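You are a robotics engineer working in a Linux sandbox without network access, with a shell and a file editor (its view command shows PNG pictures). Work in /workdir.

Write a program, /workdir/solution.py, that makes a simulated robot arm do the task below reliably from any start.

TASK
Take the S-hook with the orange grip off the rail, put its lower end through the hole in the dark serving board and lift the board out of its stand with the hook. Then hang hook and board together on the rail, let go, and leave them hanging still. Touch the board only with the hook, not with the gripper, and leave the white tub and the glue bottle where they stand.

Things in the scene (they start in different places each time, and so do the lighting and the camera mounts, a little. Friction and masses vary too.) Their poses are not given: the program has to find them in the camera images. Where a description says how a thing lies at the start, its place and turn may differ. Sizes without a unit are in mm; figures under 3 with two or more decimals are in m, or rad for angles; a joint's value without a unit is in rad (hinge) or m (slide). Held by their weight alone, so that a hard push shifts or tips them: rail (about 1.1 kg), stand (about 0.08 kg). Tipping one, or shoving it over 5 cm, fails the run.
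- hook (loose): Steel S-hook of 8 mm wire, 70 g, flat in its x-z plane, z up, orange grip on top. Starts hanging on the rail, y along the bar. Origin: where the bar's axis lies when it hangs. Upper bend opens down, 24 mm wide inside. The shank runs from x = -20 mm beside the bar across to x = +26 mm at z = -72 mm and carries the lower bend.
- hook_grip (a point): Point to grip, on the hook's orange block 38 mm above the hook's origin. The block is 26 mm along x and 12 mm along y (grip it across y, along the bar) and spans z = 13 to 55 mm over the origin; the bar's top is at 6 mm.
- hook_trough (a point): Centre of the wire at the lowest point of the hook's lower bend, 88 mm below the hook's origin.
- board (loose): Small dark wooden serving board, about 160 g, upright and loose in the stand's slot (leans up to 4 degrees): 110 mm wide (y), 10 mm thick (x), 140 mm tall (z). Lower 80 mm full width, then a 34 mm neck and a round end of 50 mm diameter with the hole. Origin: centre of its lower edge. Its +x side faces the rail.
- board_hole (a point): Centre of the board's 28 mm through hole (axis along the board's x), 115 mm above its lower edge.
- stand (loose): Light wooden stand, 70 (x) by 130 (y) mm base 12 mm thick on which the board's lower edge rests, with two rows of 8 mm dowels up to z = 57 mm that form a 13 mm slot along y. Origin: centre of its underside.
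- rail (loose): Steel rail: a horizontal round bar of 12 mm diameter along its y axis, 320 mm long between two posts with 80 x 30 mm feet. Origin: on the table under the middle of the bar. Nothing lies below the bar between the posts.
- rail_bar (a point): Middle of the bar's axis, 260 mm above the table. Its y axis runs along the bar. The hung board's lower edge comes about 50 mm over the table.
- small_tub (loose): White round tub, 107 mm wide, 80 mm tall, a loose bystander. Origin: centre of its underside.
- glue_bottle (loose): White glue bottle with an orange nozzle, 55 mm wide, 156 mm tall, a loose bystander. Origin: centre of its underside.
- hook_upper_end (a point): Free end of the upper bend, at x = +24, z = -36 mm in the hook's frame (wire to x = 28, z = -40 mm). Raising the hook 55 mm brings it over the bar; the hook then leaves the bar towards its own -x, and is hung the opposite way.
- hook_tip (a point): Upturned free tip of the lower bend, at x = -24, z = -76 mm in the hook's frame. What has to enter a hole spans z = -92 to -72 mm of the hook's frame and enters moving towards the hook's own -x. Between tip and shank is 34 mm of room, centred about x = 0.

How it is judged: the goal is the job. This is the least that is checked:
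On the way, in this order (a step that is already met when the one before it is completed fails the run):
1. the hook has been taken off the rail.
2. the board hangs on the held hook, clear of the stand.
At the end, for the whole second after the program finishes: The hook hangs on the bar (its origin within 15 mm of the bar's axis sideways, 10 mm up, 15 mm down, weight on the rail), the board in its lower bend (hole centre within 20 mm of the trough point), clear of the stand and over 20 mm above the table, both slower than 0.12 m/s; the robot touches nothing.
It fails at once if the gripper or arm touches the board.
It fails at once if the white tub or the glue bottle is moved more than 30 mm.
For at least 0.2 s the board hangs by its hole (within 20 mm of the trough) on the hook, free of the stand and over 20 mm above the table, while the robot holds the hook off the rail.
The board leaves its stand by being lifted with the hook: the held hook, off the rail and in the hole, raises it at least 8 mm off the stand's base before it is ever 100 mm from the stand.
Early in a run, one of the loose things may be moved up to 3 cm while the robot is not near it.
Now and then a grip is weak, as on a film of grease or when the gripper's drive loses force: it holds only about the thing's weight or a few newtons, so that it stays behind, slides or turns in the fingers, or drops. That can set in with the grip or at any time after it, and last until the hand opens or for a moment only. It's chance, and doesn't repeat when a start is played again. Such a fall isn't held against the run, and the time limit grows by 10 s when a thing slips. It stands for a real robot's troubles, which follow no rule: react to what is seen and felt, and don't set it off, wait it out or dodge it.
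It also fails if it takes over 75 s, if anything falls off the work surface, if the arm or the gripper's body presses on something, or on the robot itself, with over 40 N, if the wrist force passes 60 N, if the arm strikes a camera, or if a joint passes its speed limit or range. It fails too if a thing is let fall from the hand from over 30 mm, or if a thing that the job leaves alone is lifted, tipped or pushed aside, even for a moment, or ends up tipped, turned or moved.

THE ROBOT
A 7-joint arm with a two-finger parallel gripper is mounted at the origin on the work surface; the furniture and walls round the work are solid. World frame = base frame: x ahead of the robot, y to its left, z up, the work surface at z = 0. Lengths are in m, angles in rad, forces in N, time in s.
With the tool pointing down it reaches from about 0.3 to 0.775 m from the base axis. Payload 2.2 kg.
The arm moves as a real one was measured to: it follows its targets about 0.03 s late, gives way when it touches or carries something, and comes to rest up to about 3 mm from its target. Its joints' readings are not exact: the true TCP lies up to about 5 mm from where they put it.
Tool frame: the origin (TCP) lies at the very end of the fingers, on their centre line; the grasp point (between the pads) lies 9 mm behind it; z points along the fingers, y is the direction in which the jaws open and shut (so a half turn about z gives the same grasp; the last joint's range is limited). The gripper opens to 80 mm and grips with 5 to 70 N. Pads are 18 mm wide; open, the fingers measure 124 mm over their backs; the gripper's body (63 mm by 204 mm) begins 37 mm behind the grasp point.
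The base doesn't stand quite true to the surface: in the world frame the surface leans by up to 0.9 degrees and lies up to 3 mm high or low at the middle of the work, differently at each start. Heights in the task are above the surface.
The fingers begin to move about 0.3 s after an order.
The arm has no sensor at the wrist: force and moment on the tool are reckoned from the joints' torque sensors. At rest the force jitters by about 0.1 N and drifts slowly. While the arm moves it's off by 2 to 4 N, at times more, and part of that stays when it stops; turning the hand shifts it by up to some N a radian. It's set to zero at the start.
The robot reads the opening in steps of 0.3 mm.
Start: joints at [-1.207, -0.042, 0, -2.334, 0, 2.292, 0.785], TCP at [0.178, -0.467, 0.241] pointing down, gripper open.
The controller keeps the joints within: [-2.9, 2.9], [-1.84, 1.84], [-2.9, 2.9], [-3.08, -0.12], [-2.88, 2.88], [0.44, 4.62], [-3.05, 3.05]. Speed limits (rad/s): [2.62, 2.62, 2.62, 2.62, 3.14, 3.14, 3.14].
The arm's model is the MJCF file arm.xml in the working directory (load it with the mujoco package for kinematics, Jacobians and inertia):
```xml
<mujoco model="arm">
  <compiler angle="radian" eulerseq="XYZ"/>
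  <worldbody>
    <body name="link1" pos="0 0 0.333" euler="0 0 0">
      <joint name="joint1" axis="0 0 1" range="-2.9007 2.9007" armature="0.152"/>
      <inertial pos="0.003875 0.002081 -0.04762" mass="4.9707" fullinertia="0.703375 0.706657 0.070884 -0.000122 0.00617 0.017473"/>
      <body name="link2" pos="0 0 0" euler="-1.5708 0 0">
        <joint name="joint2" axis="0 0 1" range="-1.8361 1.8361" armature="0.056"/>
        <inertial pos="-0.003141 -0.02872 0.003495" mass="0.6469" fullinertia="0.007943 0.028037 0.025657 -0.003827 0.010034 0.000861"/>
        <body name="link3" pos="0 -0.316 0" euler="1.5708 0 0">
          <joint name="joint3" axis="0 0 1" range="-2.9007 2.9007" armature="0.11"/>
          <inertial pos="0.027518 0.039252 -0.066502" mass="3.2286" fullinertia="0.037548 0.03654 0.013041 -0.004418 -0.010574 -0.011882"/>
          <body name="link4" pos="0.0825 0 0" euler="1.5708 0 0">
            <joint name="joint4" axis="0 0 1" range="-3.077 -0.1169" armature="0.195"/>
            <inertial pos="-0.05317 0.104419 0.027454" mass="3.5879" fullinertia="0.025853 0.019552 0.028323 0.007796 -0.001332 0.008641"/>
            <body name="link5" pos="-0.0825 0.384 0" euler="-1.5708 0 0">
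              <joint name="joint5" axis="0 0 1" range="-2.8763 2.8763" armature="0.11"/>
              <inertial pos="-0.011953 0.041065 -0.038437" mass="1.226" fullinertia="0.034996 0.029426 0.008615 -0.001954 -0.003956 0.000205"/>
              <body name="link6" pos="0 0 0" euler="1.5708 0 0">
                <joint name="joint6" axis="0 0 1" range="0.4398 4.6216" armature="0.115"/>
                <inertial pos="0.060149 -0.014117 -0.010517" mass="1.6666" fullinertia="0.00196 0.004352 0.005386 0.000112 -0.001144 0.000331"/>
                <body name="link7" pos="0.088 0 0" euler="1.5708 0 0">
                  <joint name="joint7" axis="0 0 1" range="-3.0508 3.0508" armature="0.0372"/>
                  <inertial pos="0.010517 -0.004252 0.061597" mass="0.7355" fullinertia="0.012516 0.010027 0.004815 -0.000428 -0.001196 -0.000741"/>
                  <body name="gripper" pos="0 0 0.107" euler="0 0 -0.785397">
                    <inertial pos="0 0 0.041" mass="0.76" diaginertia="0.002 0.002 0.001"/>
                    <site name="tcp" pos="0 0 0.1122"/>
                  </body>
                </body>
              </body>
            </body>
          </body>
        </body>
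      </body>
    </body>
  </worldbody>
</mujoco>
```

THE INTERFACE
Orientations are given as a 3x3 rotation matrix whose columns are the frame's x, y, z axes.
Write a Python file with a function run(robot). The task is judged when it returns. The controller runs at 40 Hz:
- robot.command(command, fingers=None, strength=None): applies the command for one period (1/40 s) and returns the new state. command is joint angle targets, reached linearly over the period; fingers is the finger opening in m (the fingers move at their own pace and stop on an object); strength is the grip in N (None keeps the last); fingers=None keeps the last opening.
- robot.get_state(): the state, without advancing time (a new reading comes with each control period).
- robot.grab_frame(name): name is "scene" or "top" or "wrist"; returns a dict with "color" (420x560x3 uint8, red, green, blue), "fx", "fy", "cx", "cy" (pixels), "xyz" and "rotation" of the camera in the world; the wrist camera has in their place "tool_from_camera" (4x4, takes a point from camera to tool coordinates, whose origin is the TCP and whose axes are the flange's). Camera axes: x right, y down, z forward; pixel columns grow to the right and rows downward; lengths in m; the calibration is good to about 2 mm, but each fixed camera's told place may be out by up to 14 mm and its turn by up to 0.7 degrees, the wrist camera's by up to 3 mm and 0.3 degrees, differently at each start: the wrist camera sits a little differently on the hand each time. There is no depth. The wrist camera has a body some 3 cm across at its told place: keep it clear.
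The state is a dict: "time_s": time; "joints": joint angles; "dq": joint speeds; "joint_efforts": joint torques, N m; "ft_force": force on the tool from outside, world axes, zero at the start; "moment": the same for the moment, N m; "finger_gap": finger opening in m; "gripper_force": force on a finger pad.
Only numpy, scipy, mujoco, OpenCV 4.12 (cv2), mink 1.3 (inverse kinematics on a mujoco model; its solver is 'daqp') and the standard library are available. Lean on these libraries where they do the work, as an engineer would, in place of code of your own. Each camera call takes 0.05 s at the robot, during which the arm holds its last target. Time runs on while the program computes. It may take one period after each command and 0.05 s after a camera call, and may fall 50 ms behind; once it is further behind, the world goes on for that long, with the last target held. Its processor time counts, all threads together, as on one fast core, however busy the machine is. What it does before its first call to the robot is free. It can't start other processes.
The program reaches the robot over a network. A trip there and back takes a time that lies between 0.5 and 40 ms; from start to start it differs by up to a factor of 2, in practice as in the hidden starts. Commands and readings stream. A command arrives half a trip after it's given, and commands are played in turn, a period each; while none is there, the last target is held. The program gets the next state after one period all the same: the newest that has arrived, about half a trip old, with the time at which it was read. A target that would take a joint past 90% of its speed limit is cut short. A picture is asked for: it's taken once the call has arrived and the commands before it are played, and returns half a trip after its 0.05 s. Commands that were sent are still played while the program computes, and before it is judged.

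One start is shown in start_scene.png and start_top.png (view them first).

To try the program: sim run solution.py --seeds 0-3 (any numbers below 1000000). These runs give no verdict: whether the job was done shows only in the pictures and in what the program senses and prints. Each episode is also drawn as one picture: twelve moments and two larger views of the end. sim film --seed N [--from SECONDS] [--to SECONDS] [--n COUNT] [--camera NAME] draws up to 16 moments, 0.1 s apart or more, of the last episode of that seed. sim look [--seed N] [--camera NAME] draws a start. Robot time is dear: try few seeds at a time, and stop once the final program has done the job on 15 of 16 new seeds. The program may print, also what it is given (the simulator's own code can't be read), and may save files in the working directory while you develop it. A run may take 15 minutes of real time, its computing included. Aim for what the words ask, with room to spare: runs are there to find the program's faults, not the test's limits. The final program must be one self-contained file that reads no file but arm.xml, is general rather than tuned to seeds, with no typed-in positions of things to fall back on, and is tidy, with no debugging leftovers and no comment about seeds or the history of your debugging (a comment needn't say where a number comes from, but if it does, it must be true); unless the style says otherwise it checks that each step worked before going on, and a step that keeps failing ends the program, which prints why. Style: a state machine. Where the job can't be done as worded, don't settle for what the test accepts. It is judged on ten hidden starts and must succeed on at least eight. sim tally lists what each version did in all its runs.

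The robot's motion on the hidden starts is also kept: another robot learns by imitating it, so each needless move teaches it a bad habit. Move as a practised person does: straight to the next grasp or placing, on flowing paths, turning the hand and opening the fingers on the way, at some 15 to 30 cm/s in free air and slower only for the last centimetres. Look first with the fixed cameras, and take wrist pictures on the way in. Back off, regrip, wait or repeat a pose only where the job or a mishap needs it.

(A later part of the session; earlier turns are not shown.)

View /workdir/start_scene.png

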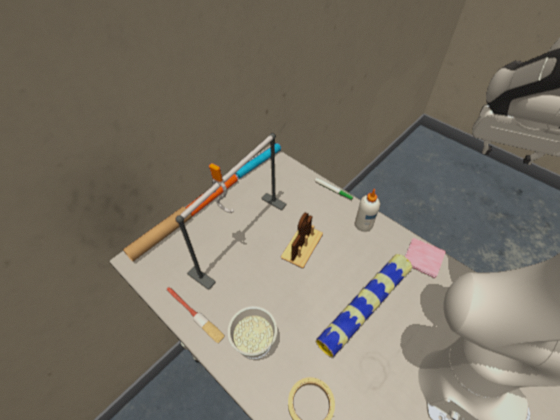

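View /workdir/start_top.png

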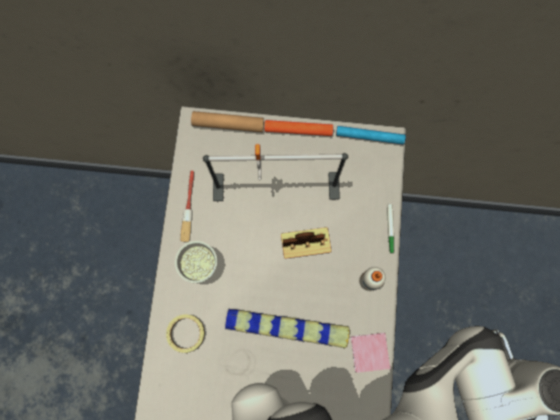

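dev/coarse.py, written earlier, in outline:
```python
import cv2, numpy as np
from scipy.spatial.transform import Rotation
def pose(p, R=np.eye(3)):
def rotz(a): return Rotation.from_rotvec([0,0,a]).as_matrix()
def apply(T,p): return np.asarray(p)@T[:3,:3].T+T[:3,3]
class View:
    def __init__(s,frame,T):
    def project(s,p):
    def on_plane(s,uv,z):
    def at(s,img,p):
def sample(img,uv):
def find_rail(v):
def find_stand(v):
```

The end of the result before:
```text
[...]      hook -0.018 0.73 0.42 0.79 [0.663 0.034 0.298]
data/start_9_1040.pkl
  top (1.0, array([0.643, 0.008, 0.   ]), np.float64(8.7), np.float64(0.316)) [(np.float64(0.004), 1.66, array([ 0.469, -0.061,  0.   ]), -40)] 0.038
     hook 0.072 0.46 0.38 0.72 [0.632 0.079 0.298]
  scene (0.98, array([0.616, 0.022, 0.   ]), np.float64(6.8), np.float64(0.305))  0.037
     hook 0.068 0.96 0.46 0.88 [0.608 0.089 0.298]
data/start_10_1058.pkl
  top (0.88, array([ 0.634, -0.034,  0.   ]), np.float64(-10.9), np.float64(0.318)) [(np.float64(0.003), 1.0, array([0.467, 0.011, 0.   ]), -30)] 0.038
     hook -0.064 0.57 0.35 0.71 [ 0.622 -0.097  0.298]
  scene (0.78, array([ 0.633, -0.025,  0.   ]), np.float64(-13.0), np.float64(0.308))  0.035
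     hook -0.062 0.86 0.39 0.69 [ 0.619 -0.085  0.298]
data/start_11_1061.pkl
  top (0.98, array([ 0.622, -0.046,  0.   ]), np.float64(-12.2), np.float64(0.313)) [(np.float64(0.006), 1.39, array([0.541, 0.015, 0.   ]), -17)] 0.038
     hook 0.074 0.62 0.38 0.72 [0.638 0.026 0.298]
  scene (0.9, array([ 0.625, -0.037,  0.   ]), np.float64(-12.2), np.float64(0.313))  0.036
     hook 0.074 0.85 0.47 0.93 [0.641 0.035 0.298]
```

```bash
cd /workdir; cat > dev/explore_body.py <<'E'

import mujoco, mink, pickle, os
DT=1/40
class Arm:
    def __init__(s,robot):
        s.robot=robot; s.model=mujoco.MjModel.from_xml_path('arm.xml'); s.data=mujoco.MjData(s.model)
        s.cfg=mink.Configuration(s.model)
        s.task=mink.FrameTask('tcp','site',1.0,0.5); s.post=mink.PostureTask(s.model,[0,0,.01,0,0,0,0])
        s.state=robot.get_state(); s.q=s.state['joints'].copy(); s.cfg.update(s.q); s.post.set_target(s.q)
        s.T=s.fk(s.q); s.log=[]; s.frames=[]
    def fk(s,q):
        s.data.qpos[:]=q; mujoco.mj_kinematics(s.model,s.data)
        return pose(s.data.site_xpos[0],s.data.site_xmat[0].reshape(3,3))
    def step(s,T,**k):
        s.task.set_target(mink.SE3.from_matrix(T))
        for _ in range(2):
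            s.cfg.integrate_inplace(mink.solve_ik(s.cfg,[s.task,s.post],1.0,'daqp',damping=1e-6),1.0)
        s.T=T; s.state=s.robot.command(s.cfg.q,**k); s.log.append((T,s.cfg.q,s.state))
    def move(s,*legs,**k):
        R0=Rotation.from_matrix(s.T[:3,:3]); xs=[np.r_[s.T[:3,3],0,0,0]]; ts=[0]
        for T,v in legs:
            x=np.r_[T[:3,3],(Rotation.from_matrix(T[:3,:3])*R0.inv()).as_rotvec()]
            ts.append(ts[-1]+max(np.linalg.norm(x[:3]-xs[-1][:3])/v,np.linalg.norm(x[3:]-xs[-1][3:])/1.2,1e-3)); xs.append(x)
        w=np.hanning(18); w/=w.sum()
        t=np.arange(-16*DT,ts[-1]+18*DT,DT)
        X=np.array([np.convolve(np.interp(t,ts,c),w,'valid') for c in np.transpose(xs)]).T
        for x in X: s.step(pose(x[:3],(Rotation.from_rotvec(x[3:])*R0).as_matrix()),**k)
    def wait(s,t,**k):
        for _ in range(round(t/DT)): s.step(s.T,**k)
    def snap(s,tag,fixed=False):
        f=s.robot.grab_frame('wrist'); st=s.robot.get_state()
        r=dict(tag=tag,wrist=f,tool=s.fk(st['joints']),state=st,before=s.state)
        if fixed:
            for n in('scene','top'): r[n]=s.robot.grab_frame(n)
        s.frames.append(r)
DOWN=np.diag([1.,-1,-1])
def run(robot):
    a=Arm(robot); a.snap('start',True); d=a.frames[0]
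    vs=[View(d[n],pose(d[n]['xyz'],d[n]['rotation'])) for n in('top','scene')]
    rs=[find_rail(v) for v in vs]
    T=pose((rs[0][1]+rs[1][1])/2,rotz(rs[0][2])); ys=np.arange(-.14,.14,.002)
    hue,sat=orange(vs[1]); o=cv2.GaussianBlur(((hue>.3)&(hue<.65)&(sat>.6)).astype(np.float32),(0,0),2)
    y=ys[vs[1].at(o,apply(pose(rs[1][1],rotz(rs[1][2])),np.c_[0*ys,ys,0*ys+.298])).argmax()]
    H=T@pose([0,y,.26]); st=find_stand(vs[0])[0]; B=pose(st[2]+[0,0,.127],rotz(np.radians(st[3])))
    print(H,B)
    def tool(F,p,rv=(0,0,0)): return F@pose(p,Rotation.from_rotvec(rv).as_matrix()@DOWN)
    try:
        a.move((tool(H,[-.15,-.2,.13]),.3),(tool(H,[-.03,-.09,.12]),.3)); a.wait(.3); a.snap('in')
        a.move((tool(H,[0,0,.09]),.2)); a.wait(.3); a.snap('hover',True)
        a.move((tool(H,[-.03,-.07,.07],(.9,0,0)),.2)); a.wait(.3); a.snap('sideA')
        a.move((tool(H,[-.05,-.07,.08],(.6,0,0)),.2)); a.wait(.3); a.snap('sideA2')
        a.move((tool(H,[0,0,.12]),.2),(tool(H,[-.03,.07,.07],(-.9,0,0)),.2)); a.wait(.3); a.snap('sideB')
        a.move((tool(H,[0,0,.12]),.2),(tool(H,[-.06,0,.1]),.2)); a.wait(.3); a.snap('back')
        a.move((tool(B,[.05,0,.2]),.2)); a.wait(.3); a.snap('boardhi')
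        a.move((tool(B,[.05,0,.11]),.2)); a.wait(.3); a.snap('boardlo',True)
        a.move((tool(B,[.04,0,.09],(0,.5,0)),.2)); a.wait(.3); a.snap('boardtilt')
    finally:
        pickle.dump(dict(frames=a.frames,log=a.log,H=H,B=B),open('data/explore.pkl','wb'))
E
(sed '/^if __name__/,$d' dev/coarse.py; cat dev/explore_body.py) > dev/explore.py; sim run dev/explore.py --seeds 1
python - <<'E'
import pickle,cv2,numpy as np
d=pickle.load(open('/workdir/data/explore.pkl','rb'))
ims=[f['wrist']['color'][...,::-1] for f in d['frames'][1:]]
cv2.imwrite('/workdir/pics/ex.png',np.vstack([np.hstack(ims[i:i+3]) for i in (0,3,6)]))
E
```

View /workdir/pics/ex.png

```text
seed 1: ran (16.25 s, 0.32 s of it while the program computed)
  peaks (forces smoothed over 0.04 s; joint_speed as a share of its limit): {'wrist_N': 3.34, 'joint_speed': 0.47}
  printed:
    [[ 0.97752104 -0.21083787  0.          0.64220173]
     [ 0.21083787  0.97752104  0.          0.04756471]
     [ 0.          0.          1.          0.26      ]
     [ 0.          0.          0.          1.        ]] [[ 0.96034625 -0.27881011  0.          0.47951584]
     [ 0.27881011  0.96034625  0.          0.00877879]
     [ 0.          0.          1.          0.127     ]
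     [ 0.          0.          0.          1.        ]]
seed 1 drawn, picture: /workdir/pics/film_13_1.png
1 run
```

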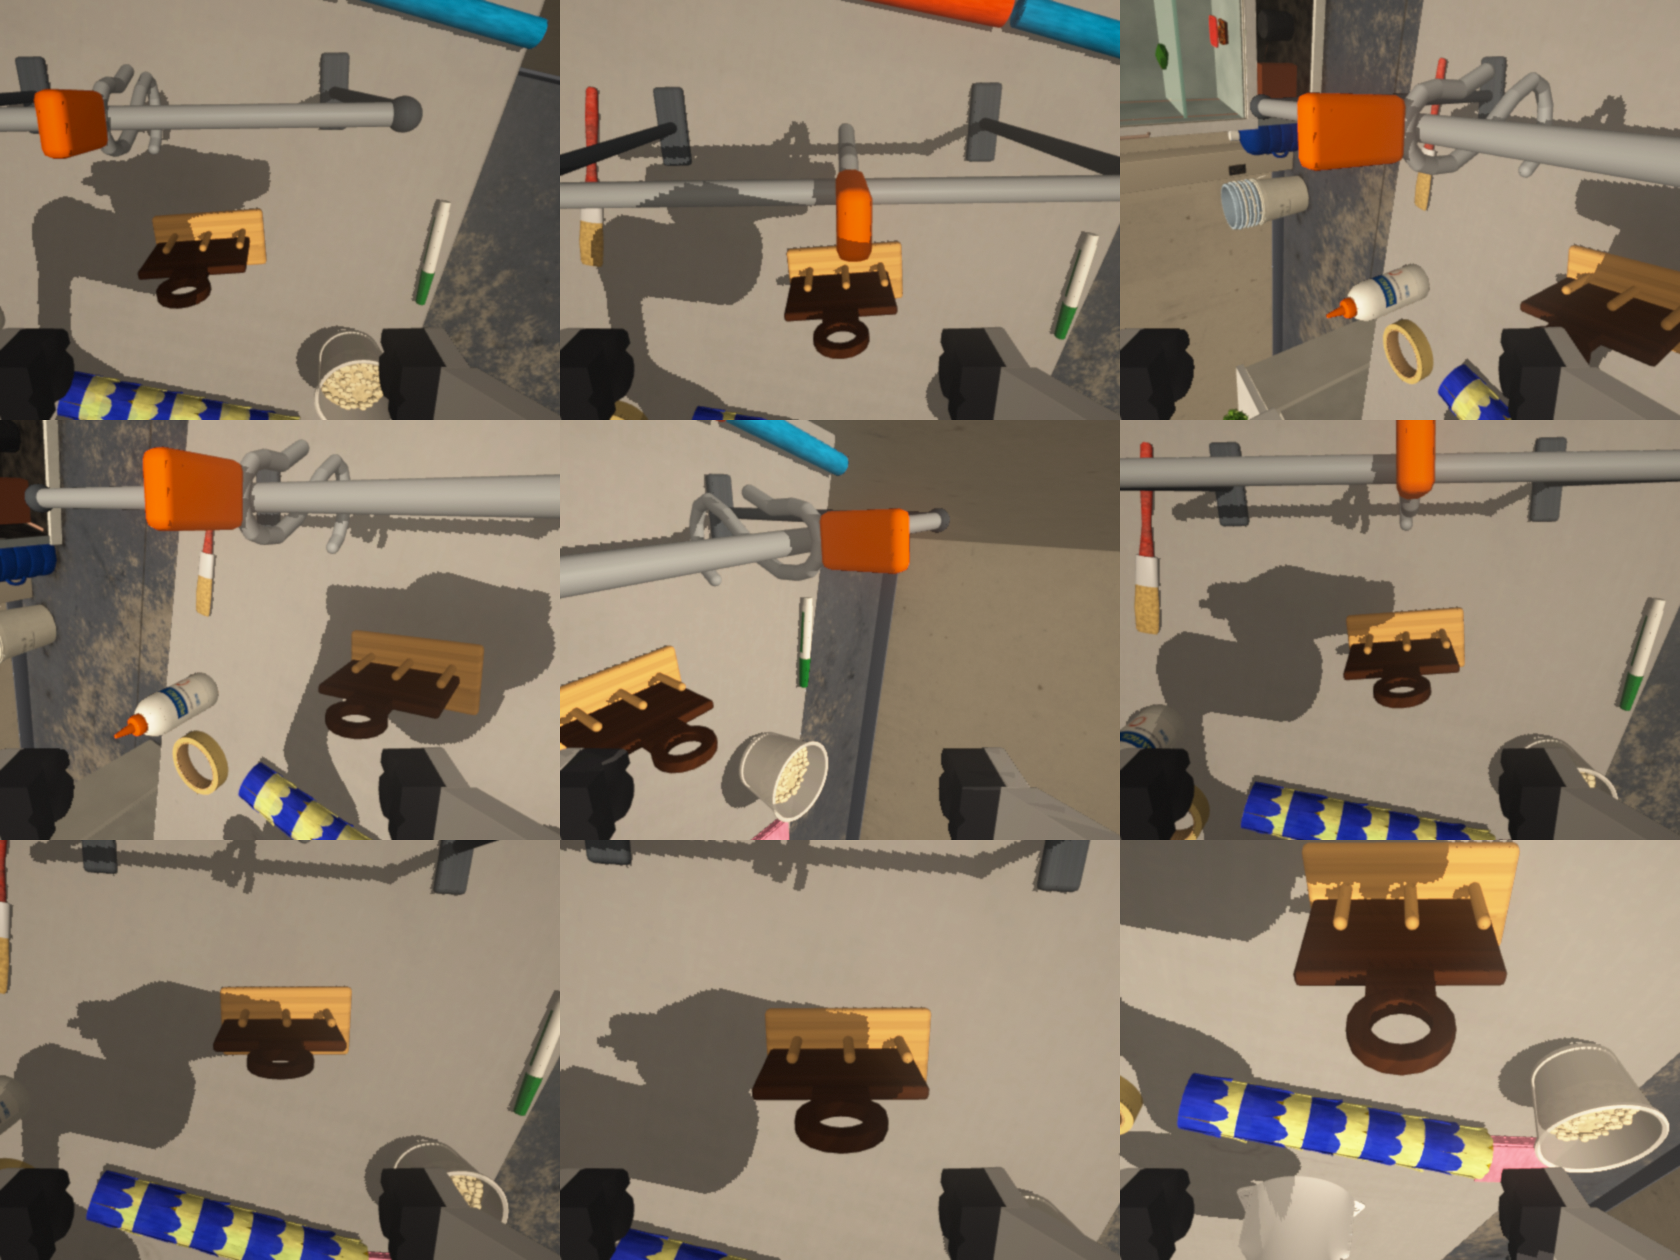

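```bash
cd /workdir; cat > dev/t1.py <<'E'
import sys; sys.path.insert(0,'dev')
from coarse import *
import pickle, mujoco
from scipy.optimize import least_squares
np.set_printoptions(precision=4,suppress=True,linewidth=150)
d=pickle.load(open('data/explore.pkl','rb'))
V={f['tag']:View(f['wrist'],f['tool']@f['wrist']['tool_from_camera']) for f in d['frames']}
def rays(v,uv):
    r=np.c_[(uv-v.c)/v.f,np.ones(len(uv))]@v.T[:3,:3].T; return r/np.linalg.norm(r,axis=1)[:,None]
obs=[]
for t in ('in','hover','sideA','sideA2','sideB'):
    v=V[t]; r,g,b=np.moveaxis(cv2.resize(v.rgb,None,fx=4,fy=4,interpolation=cv2.INTER_LINEAR),2,0)
    m=(((r-b)/(r+10)>.62)&((g-b)/(r-b+1)>.25)&((g-b)/(r-b+1)<.55)&(r>90)).astype(np.uint8)
    c=max(cv2.findContours(m,0,1)[0],key=cv2.contourArea)[::12,0]
    uv=(c+.5)/4-.5; obs.append((v.T[:3,3],rays(v,uv)))
H=d['H']
def mk(x): return H@pose(x[:3],Rotation.from_rotvec(x[3:6]).as_matrix())
def res(x):
    Ti=np.linalg.inv(mk(x)); out=[]
    for o,r in obs:
        o=apply(Ti,o); r=r@Ti[:3,:3].T; c=np.array([0,0,.034]); t=(r@(c-o))[:,None]+np.linspace(-.03,.03,301)
        q=np.abs(o+t[...,None]*r[:,None]-c)-(np.array([.013,.006,.021])-x[6])
        out.append((np.linalg.norm(np.maximum(q,0),axis=-1)+np.minimum(q.max(-1),0)-x[6]).min(1))
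    return np.concatenate(out)*1e3
s=least_squares(res,np.r_[np.zeros(6),.002],loss='soft_l1',f_scale=.3,x_scale=.01); print(s.x,np.degrees(s.x[3:6]),res(s.x).std())
T=mk(s.x); print(T)
xs,zs=np.meshgrid(np.arange(-.05,.05,.0002),np.arange(.06,-.1,-.0002)); ims=[]
for t in ('in','sideA','sideA2','sideB'):
    im=V[t].at(V[t].rgb,apply(T,np.stack([xs,0*xs,zs],-1))).astype(np.uint8)[...,::-1].copy()
    for k in range(0,800,50): im[k,::4]=(255,0,0); cv2.putText(im,str(60-k//5),(0,k+12),0,.4,(255,0,0))
    for k in range(0,500,50): im[::4,k]=(255,0,0); cv2.putText(im,str(k//5-50),(k,795),0,.4,(255,0,0))
    ims.append(im)
cv2.imwrite('pics/hook.png',np.hstack(ims))
m=mujoco.MjModel.from_xml_path('arm.xml'); dd=mujoco.MjData(m)
for T,q,st in d['log'][:170:4]:
    dd.qpos[:]=st['joints']; mujoco.mj_kinematics(m,dd); print(round(st['time_s'],3),T[:3,3],(dd.site_xpos[0]-T[:3,3])*1e3,st['ft_force'].round(1),((st['joints']-q)*1e3).round(1))
for f in d['frames']: print(f['tag'],f['before']['time_s'],f['state']['time_s'])
E
python dev/t1.py; MUJOCO_GL=osmesa python -c "
import mujoco
m=mujoco.MjModel.from_xml_path('arm.xml'); r=mujoco.Renderer(m); print('ok')" 2>&1 | tail -1;MUJOCO_GL=egl python -c "
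import mujoco
m=mujoco.MjModel.from_xml_path('arm.xml'); r=mujoco.Renderer(m); print('ok')" 2>&1 | tail -1; python -c "import matplotlib"
```

View /workdir/pics/hook.png

View /workdir/pics/film_13_1.png

```text
[ 0.015  -0.0144 -0.0031  0.0551  0.0696  0.0099 -0.0111] [3.1584 3.9901 0.5692] 0.8205795923511779
[[ 0.9726 -0.2183  0.0798  0.6599]
 [ 0.2219  0.9743 -0.0388  0.0367]
 [-0.0693  0.0554  0.9961  0.2569]
 [ 0.      0.      0.      1.    ]]
0.383 [ 0.1777 -0.4666  0.2405] [-0.0092  0.0082 -0.0077] [ 0.1 -0.1  0. ] [-0. -0.  0. -0. -0. -0. -0.]
0.483 [ 0.1787 -0.4658  0.2409] [-1.0184 -0.5006 -0.714 ] [-0.2  0.8  0.4] [-2.3  1.7  0.1  0.2  0.   0.8  1.5]
0.583 [ 0.1861 -0.4598  0.244 ] [-4.8854 -4.7298 -3.4189] [-1.2 -0.8 -1.3] [-13.3  12.8   0.7   5.5  -0.    6.8  -1.1]
0.683 [ 0.2032 -0.4462  0.2511] [-7.1887 -8.2849 -5.8522] [-2.2 -1.3 -1.9] [-22.9  22.6   2.8   9.9  -0.   11.7  -4.2]
0.783 [ 0.2251 -0.4288  0.2602] [-3.9891 -6.2768 -4.1367] [-0.1  1.2 -0.3] [-19.6  16.5   6.6   6.8  -0.1  10.4   1.3]
0.883 [ 0.2474 -0.411   0.2695] [-1.9827 -3.1785 -1.9139] [ 1.2  2.  -0.2] [-15.1   6.5   8.4   1.2  -0.1   7.6   7.2]
0.983 [ 0.2697 -0.3932  0.2787] [-4.0004 -3.6869 -2.7625] [0.2 0.6 0.5] [-19.5   5.    8.5  -2.8  -0.1   9.8   3.9]
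1.083 [ 0.292  -0.3754  0.288 ] [-4.9272 -4.337  -4.4517] [0.6 0.4 0.3] [-21.9   5.7   8.4  -6.7  -0.1  14.7   1.4]
1.183 [ 0.3143 -0.3576  0.2972] [-4.0924 -3.7279 -4.2123] [ 0.4  1.7 -0.2] [-19.9   3.7   8.6  -8.4  -0.1  15.1   3.1]
1.283 [ 0.3366 -0.3399  0.3065] [-4.1238 -3.2072 -3.5522] [0.9 1.9 0.8] [-19.2   0.2   8.7 -10.2  -0.1  13.9   3.9]
1.383 [ 0.359  -0.3221  0.3158] [-4.8275 -3.2313 -3.597 ] [1.8 2.2 0.3] [-20.   -2.8   8.6 -13.5  -0.1  14.6   3.3]
1.483 [ 0.3813 -0.3043  0.325 ] [-5.6613 -2.6446 -3.098 ] [0.9 1.8 1.3] [-19.7  -8.5   8.4 -18.6  -0.1  15.5   3.5]
1.583 [ 0.4036 -0.2865  0.3343] [-5.863  -2.2622 -2.8793] [ 1.1  2.8 -0.9] [-18.8 -11.4   8.3 -21.2  -0.1  15.8   4.3]
1.683 [ 0.4259 -0.2687  0.3436] [-5.8323 -2.4829 -3.4107] [ 0.5  2.4 -0.9] [-18.4 -11.5   8.1 -22.8  -0.1  17.    4.7]
1.783 [ 0.4482 -0.2509  0.3528] [-5.913  -2.6414 -3.7382] [ 0.7  3.  -0.1] [-18.  -12.5   7.9 -24.9  -0.1  18.3   5. ]
1.883 [ 0.4705 -0.2331  0.3621] [-6.1335 -2.5064 -3.6576] [1.6 3.  0.6] [-17.2 -14.8   7.7 -27.6  -0.   19.2   5.7]
1.983 [ 0.4928 -0.2154  0.3714] [-6.3503 -2.4064 -3.6495] [1.  2.5 0.6] [-16.4 -16.8   7.5 -30.4  -0.   20.2   6.4]
2.083 [ 0.515  -0.1974  0.3803] [-6.3853 -2.6851 -3.6382] [ 0.5  4.8 -1. ] [-16.  -17.9   7.2 -32.    0.   21.    5.3]
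2.183 [ 0.5359 -0.1777  0.3864] [-5.7874 -3.9915 -2.0553] [0.4 2.9 0.4] [-17.  -16.2   7.  -26.3   0.1  16.3  -2. ]
2.283 [ 0.5547 -0.1552  0.3878] [-5.1556 -5.6749 -0.1705] [-0.   3.7  0.7] [-18.7 -13.2   6.7 -17.8   0.    8.7 -13.8]
2.383 [ 0.5721 -0.131   0.3863] [-5.1684 -5.7206 -0.5918] [ 0.5  5.1 -0.4] [-18.1 -13.4   6.6 -19.2   0.    8.7 -14.4]
2.483 [ 0.5895 -0.1066  0.3845] [-5.4425 -4.6231 -1.7578] [0.6 4.  0.4] [-15.8 -16.3   6.6 -26.5   0.1  13.9 -12.2]
2.583 [ 0.6067 -0.0823  0.3827] [-5.662  -4.5856 -1.6223] [ 1.3  4.1 -0.4] [-15.1 -18.6   6.5 -29.9   0.1  15.7 -11.4]
2.683 [ 0.6217 -0.0611  0.3811] [-4.2639 -2.8053 -1.5623] [ 1.   4.2 -0. ] [-11.2 -15.5   6.2 -26.1   0.1  14.7  -7.8]
2.783 [ 0.6299 -0.0494  0.3802] [-0.4319  2.4257 -2.6586] [ 1.8  7.3 -0.5] [ -1.9  -2.9   5.9 -11.3   0.1  10.3   1.3]
2.883 [ 0.6318 -0.0468  0.38  ] [ 1.559   3.3444 -2.8145] [ 1.1  5.  -0.2] [ 1.4  4.9  4.3 -0.4 -0.3  5.5  4.7]
2.983 [ 0.6319 -0.0467  0.38  ] [ 0.7799 -0.6659 -1.3394] [0.5 3.9 0.1] [-1.   2.5  0.2 -0.  -0.3  3.3  2.5]
3.083 [ 0.6319 -0.0467  0.38  ] [ 0.4686 -1.3021 -0.7651] [1.  4.9 0.6] [-2.   1.5  0.1 -0.1 -0.3  2.3  0.6]
3.183 [ 0.6319 -0.0467  0.38  ] [ 0.4533 -0.41   -0.948 ] [ 1.5  5.2 -0.1] [-0.6  1.5  0.1 -0.4 -0.3  2.3  0.6]
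3.333 [ 0.6319 -0.0467  0.38  ] [ 0.4622 -0.327  -0.939 ] [ 1.3  4.7 -0. ] [-0.5  1.5  0.1 -0.4 -0.3  2.3  0.6]
3.433 [ 0.6319 -0.0459  0.3797] [ 0.3523 -1.1623 -0.6988] [1.3 4.8 0.3] [-1.8  1.4  0.1  0.  -0.3  1.7 -0.8]
3.533 [ 0.6326 -0.0395  0.3777] [-0.516  -5.1665  0.6518] [ 2.5  3.7 -0.9] [-8.6  0.   0.5  1.9 -0.2 -2.9 -8.3]
3.633 [ 0.6342 -0.0251  0.3731] [-1.6303 -7.8838  2.2308] [0.6 1.5 0.2] [-14.6  -2.6   1.9   2.8   0.8  -8.4 -13.6]
3.733 [ 0.6363 -0.0065  0.3672] [-1.4011 -5.1297  1.8029] [ 1.8  3.9 -0.1] [-11.4  -3.    3.2   1.    0.8  -6.7 -10.7]
3.833 [0.6384 0.0125 0.3612] [-1.1586 -2.5174  0.425 ] [ 0.6  4.4 -0.4] [-7.7 -2.   3.7 -1.1  0.9 -4.  -6.7]
3.933 [0.6403 0.0305 0.3554] [-1.1069 -3.2426  0.3096] [2.3 4.5 0.2] [-8.9 -2.4  3.8 -2.1  0.9 -3.  -7.1]
4.033 [0.6417 0.0429 0.3515] [-1.1462 -0.8281 -0.4947] [ 0.7  6.4 -0.7] [-5.1 -2.1  3.9 -3.8  0.8 -0.7 -3.4]
4.133 [0.6422 0.0472 0.3501] [-0.9731  2.8631 -1.8967] [ 1.7  4.6 -0.5] [ 0.6 -0.2  3.9 -4.7  0.8  2.2  2.7]
4.233 [0.6422 0.0476 0.35  ] [-0.547   1.1141 -1.5301] [ 1.2  4.  -0.8] [ 0.3 -0.1  1.4 -3.8  0.7  2.5  3. ]
4.333 [0.6422 0.0476 0.35  ] [-0.0603 -0.9757 -0.9445] [0.2 4.8 0. ] [-1.9 -0.1  0.2 -2.6  0.7  2.5  1. ]
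4.433 [0.6422 0.0476 0.35  ] [-0.1019 -0.5642 -0.9529] [-0.   4.7 -1. ] [-1.3 -0.1  0.2 -2.6  0.7  2.5  0.8]
4.533 [0.6422 0.0476 0.35  ] [-0.1067 -0.3665 -0.9539] [ 0.2  4.1 -1.1] [-1.  -0.1  0.2 -2.6  0.8  2.5  0.9]
4.792 [0.6422 0.0474 0.3499] [-0.0726 -0.1658 -0.8832] [ 0.2  4.4 -0.5] [ 0.  -0.2  0.2 -2.6 -1.6  2.8  2.5]
start 0.0 0.05
in 3.2583 3.3083
hover 4.5333 4.5833
sideA 6.1667 6.2167
sideA2 7.2167 7.2667
sideB 9.2417 9.2917
back 11.0917 11.15
boardhi 12.225 12.275
boardlo 13.475 13.525
boardtilt 14.775 14.8333
AttributeError: 'NoneType' object has no attribute 'glGetError'
AttributeError: 'NoneType' object has no attribute 'eglQueryString'
/workdir/dev/t1.py:13: RuntimeWarning: divide by zero encountered in divide
  m=(((r-b)/(r+10)>.62)&((g-b)/(r-b+1)>.25)&((g-b)/(r-b+1)<.55)&(r>90)).astype(np.uint8)
/workdir/dev/t1.py:13: RuntimeWarning: invalid value encountered in divide
  m=(((r-b)/(r+10)>.62)&((g-b)/(r-b+1)>.25)&((g-b)/(r-b+1)<.55)&(r>90)).astype(np.uint8)
Traceback (most recent call last):
  File "<string>", line 1, in <module>
    import matplotlib
ModuleNotFoundError: No module named 'matplotlib'
```

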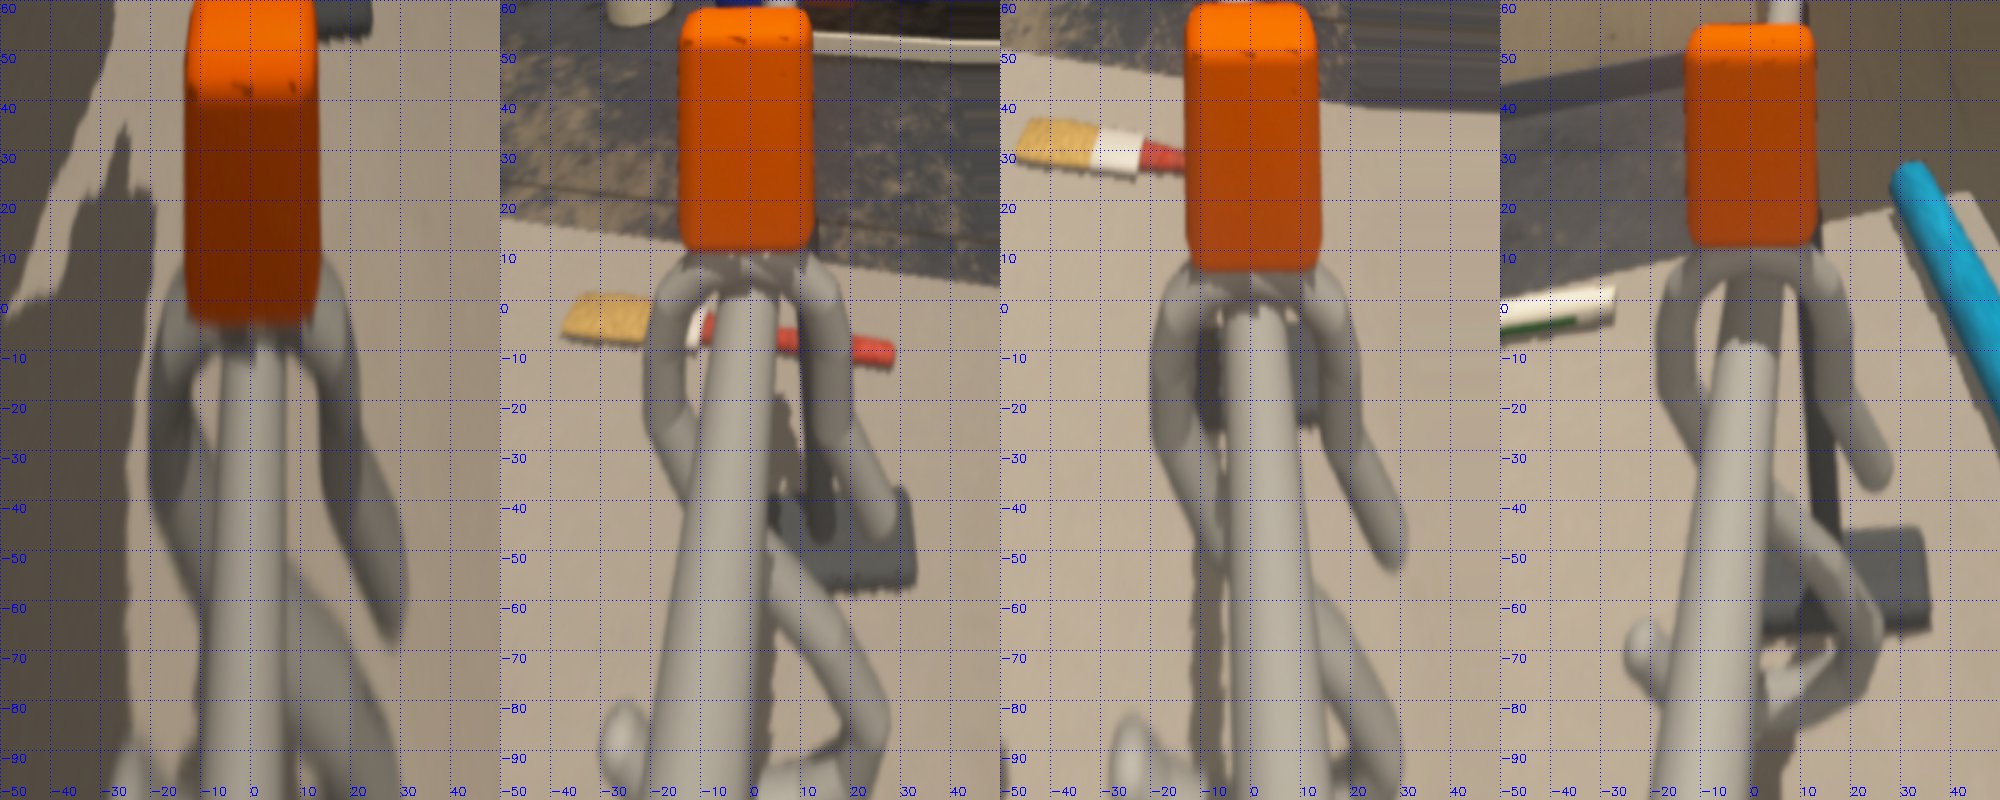

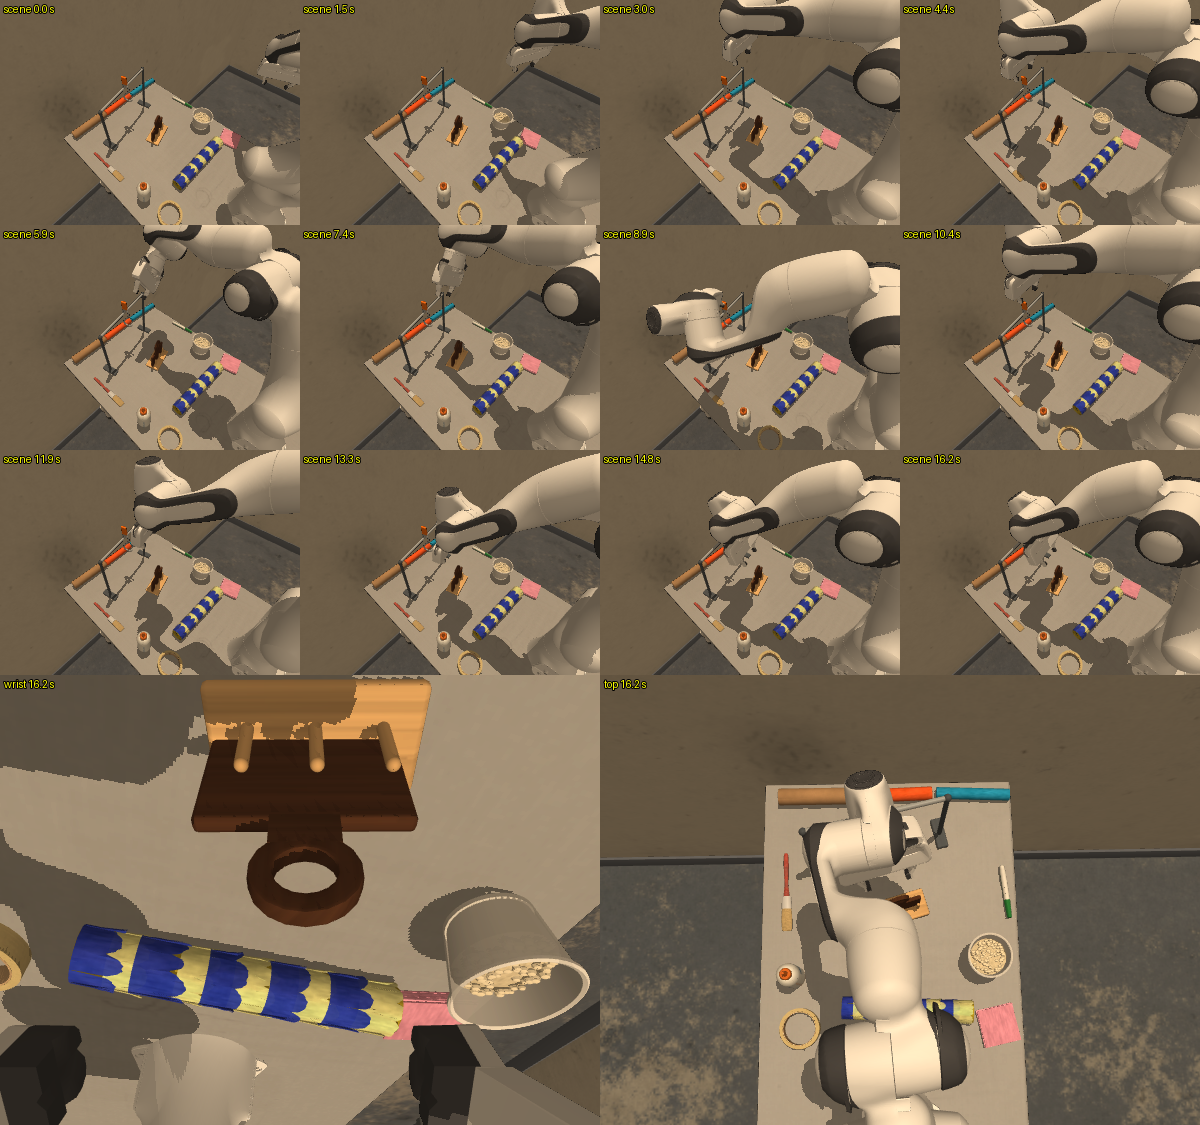

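```bash
cd /workdir; python - <<'E'
import pickle,cv2,numpy as np
d=pickle.load(open('/workdir/data/explore.pkl','rb'))
F={f['tag']:f for f in d['frames']}
def crop(t,x0,y0,w=300,h=160,s=5):
    im=cv2.resize(F[t]['wrist']['color'][y0:y0+h,x0:x0+w,::-1],None,fx=s,fy=s,interpolation=cv2.INTER_CUBIC)
    for k in range(0,w,20): im[::6,k*s+2]=(255,0,0); cv2.putText(im,str(x0+k),(k*s+4,12),0,.45,(255,0,0))
    for k in range(0,h,20): im[k*s+2,::6]=(255,0,0); cv2.putText(im,str(y0+k),(0,k*s+16),0,.45,(255,0,0))
    return im
cv2.imwrite('pics/z.png',np.vstack([crop('sideA',160,50,h=140),crop('sideB',100,50,h=130),crop('sideA2',120,10,h=130)]))
E
```

View /workdir/pics/z.png

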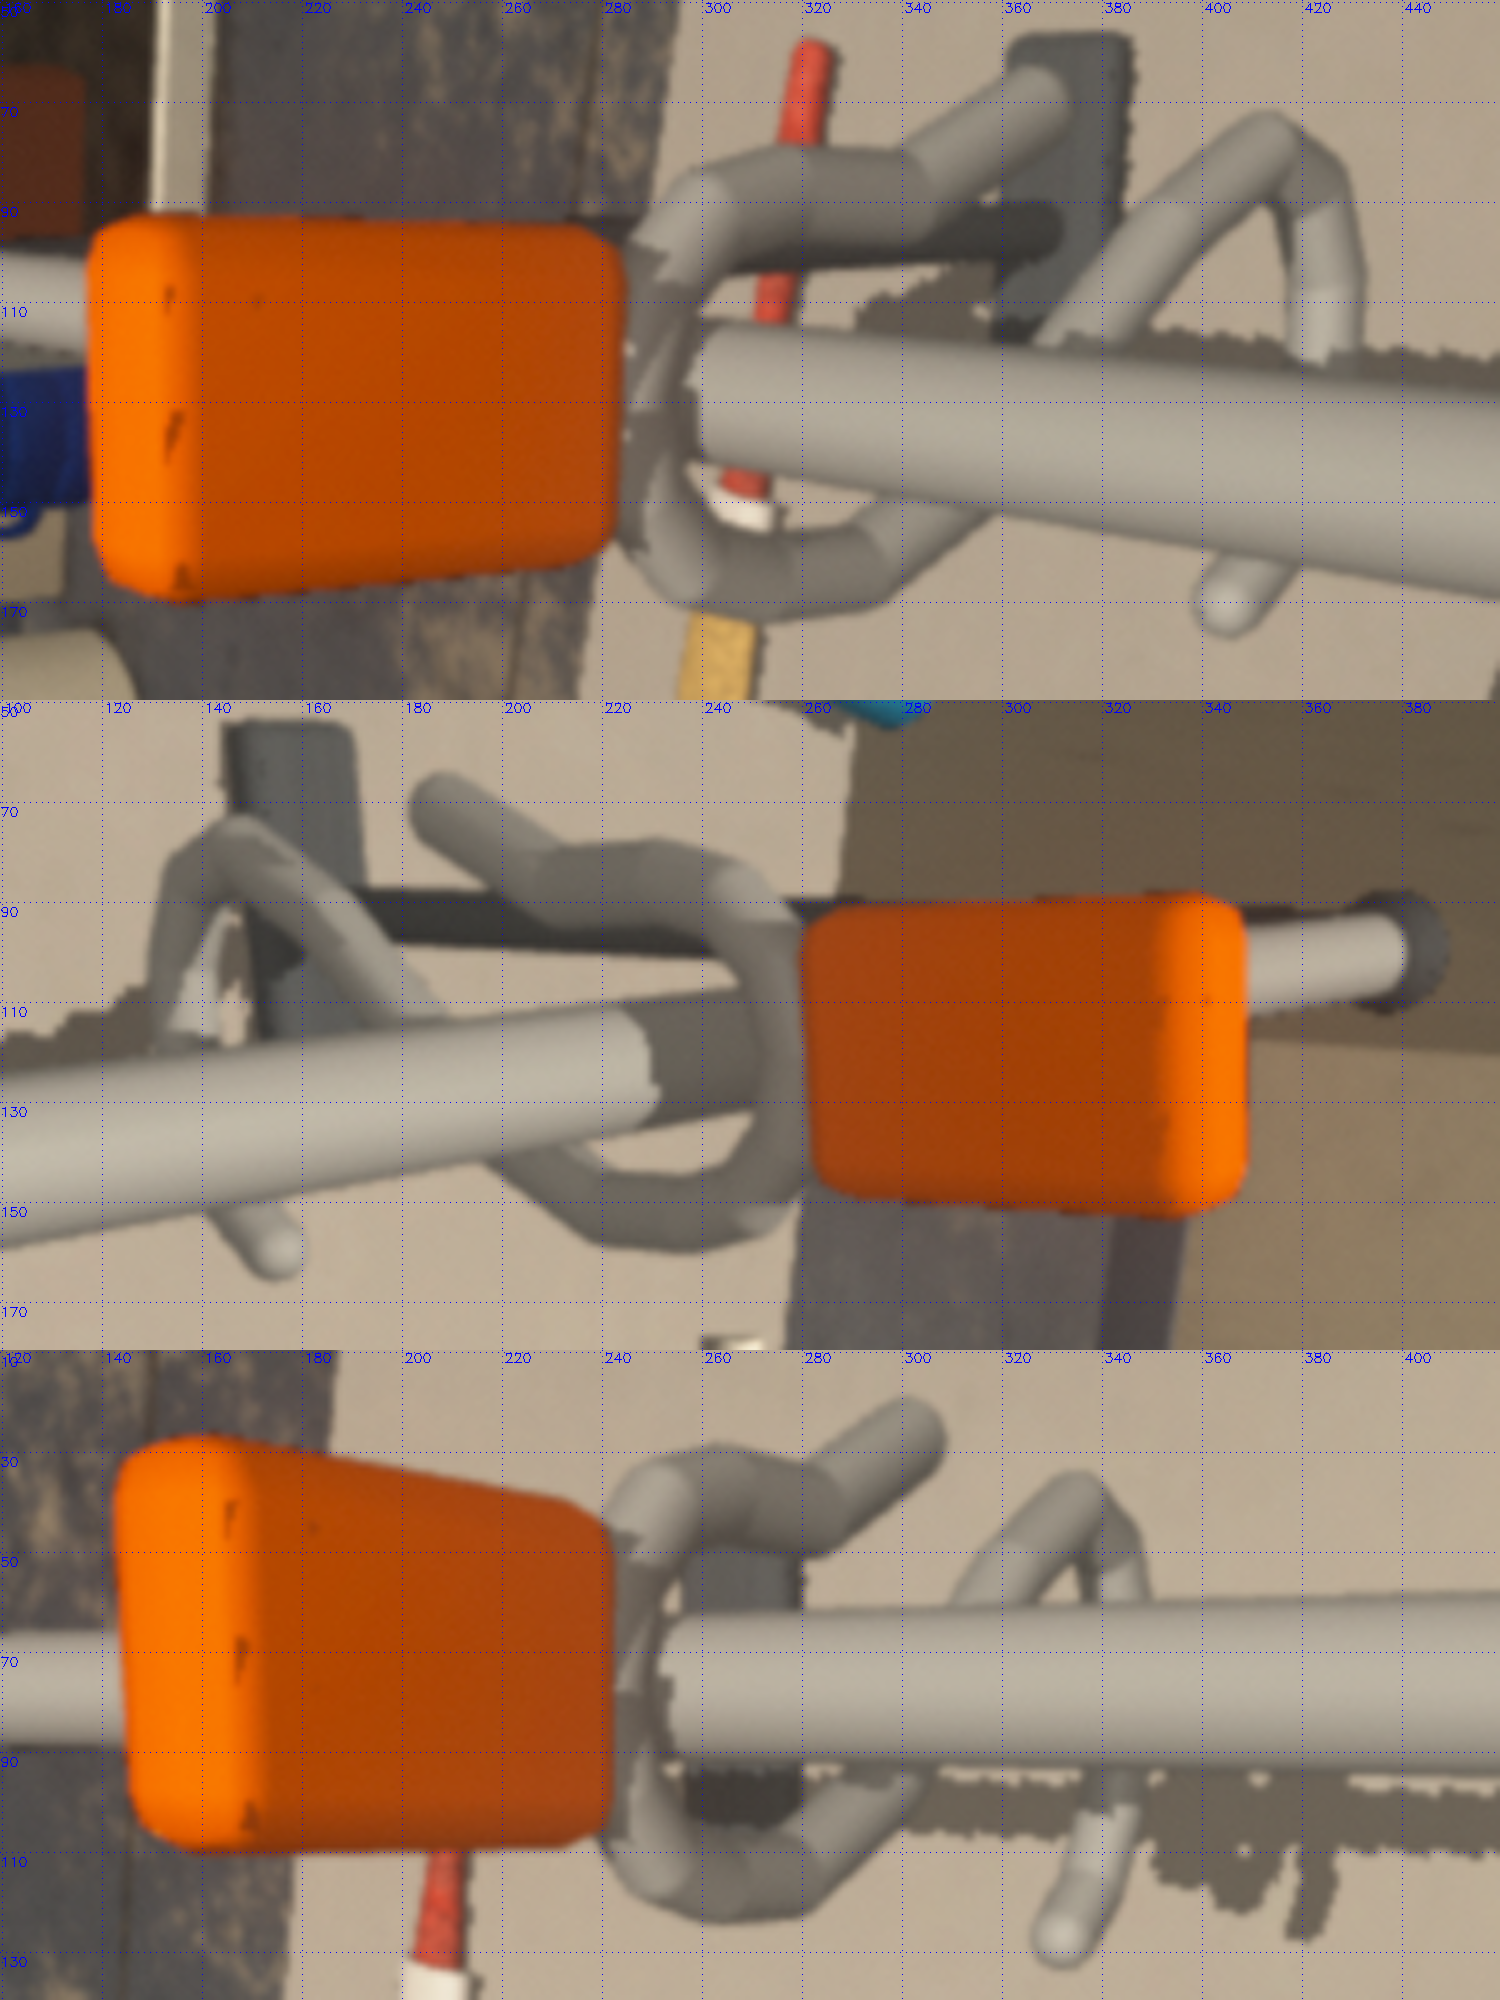

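```bash
cd /workdir; cat > dev/t2.py <<'E'
import sys; sys.path.insert(0,'dev')
from coarse import *
import pickle
from scipy.optimize import least_squares
np.set_printoptions(precision=1,suppress=True,linewidth=150)
d=pickle.load(open('data/explore.pkl','rb'))
V={f['tag']:View(f['wrist'],f['tool']@f['wrist']['tool_from_camera']) for f in d['frames']}
pts=dict(end=[(365.6,70.6),(188.6,71.6),(301.2,27.2)],uk=[(341.6,88.6),(210.6,86.6),(282.6,41.6)],knee=[(413.6,79.2),(147.6,79.6),(335.2,40.2)],tip=[(405,170),(154.6,159.6),(332.2,127.2)],sk=[(331.6,162.6),(220.6,150.6),(277.6,113.6)])
tags=('sideA','sideB','sideA2'); H=d['H']; P={}
for k,uv in pts.items():
    s=least_squares(lambda p:np.concatenate([V[t].project(apply(H,p))-u for t,u in zip(tags,uv)]),np.zeros(3)); P[k]=s.x; print(k,s.x*1e3,s.fun)
print(np.linalg.norm(P['end']-P['tip'])*1e3,np.hypot(48,40))
def mk(x): return H@pose(x[:3],Rotation.from_rotvec(x[3:6]).as_matrix())
known=dict(end=[.024,0,-.036],tip=[-.024,0,-.076])
def res(x):
    T=mk(x); Q=dict(known); 
    for i,k in enumerate(('uk','knee','sk')): Q[k]=[x[6+2*i],0,x[7+2*i]]
    return np.concatenate([V[t].project(apply(T,Q[k]))-u for k in pts for t,u in zip(tags,pts[k])])
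s=least_squares(res,np.r_[.01,-.01,0,0,0,0,.016,-.02,.02,-.07,-.016,-.02]); print(s.x[:3]*1e3,np.degrees(s.x[3:6]),s.x[6:]*1e3,s.fun)
T=mk(s.x)
xs,zs=np.meshgrid(np.arange(-.05,.05,.0002),np.arange(.06,-.1,-.0002)); ims=[]
for t in ('sideA','sideA2','sideB'):
    im=V[t].at(V[t].rgb,apply(T,np.stack([xs,0*xs,zs],-1))).astype(np.uint8)[...,::-1].copy()
    for k in range(0,800,50): im[k,::4]=(255,0,0); cv2.putText(im,str(60-k//5),(0,k+12),0,.4,(255,0,0))
    for k in range(0,500,50): im[::4,k]=(255,0,0); cv2.putText(im,str(k//5-50),(k,795),0,.4,(255,0,0))
    ims.append(im)
cv2.imwrite('pics/hook.png',np.hstack(ims))
E
python dev/t2.py
```

View /workdir/pics/hook.png

```text
end [ 38.  -16.1 -41.9] [ 1.  -0.5  0.3 -0.8 -1.1  1.2]
uk [ 30.6 -16.1 -26. ] [ 0.5 -1.   0.2 -0.3 -0.5  1.2]
knee [ 33.8 -16.7 -78.8] [ 0.3 -0.6  0.2 -1.  -0.4  1.6]
tip [-13.9 -16.7 -79.1] [ 0.6 -1.   0.3  0.7 -0.6  0.3]
sk [ -1.7 -16.6 -21.1] [ 0.7 -1.8  0.4  0.8 -0.6  1. ]
63.818133299916745 62.48199740725323
[ 16.9 -16.1  -4.4] [-0.6  4.8  0.6] [ 15.5 -20.4  23.1 -72.9 -17.1 -18.3] [ 1.6 -0.1 -0.  -0.4 -0.7  1.7  0.5 -1.   0.3 -0.3 -0.5  1.2  0.1 -0.6 -0.2 -1.  -0.6  1.6  0.1 -1.4  1.7  0.1 -0.8 -0.3  0.6 -1.8  0.1  0.9 -0.7
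  1. ]
```

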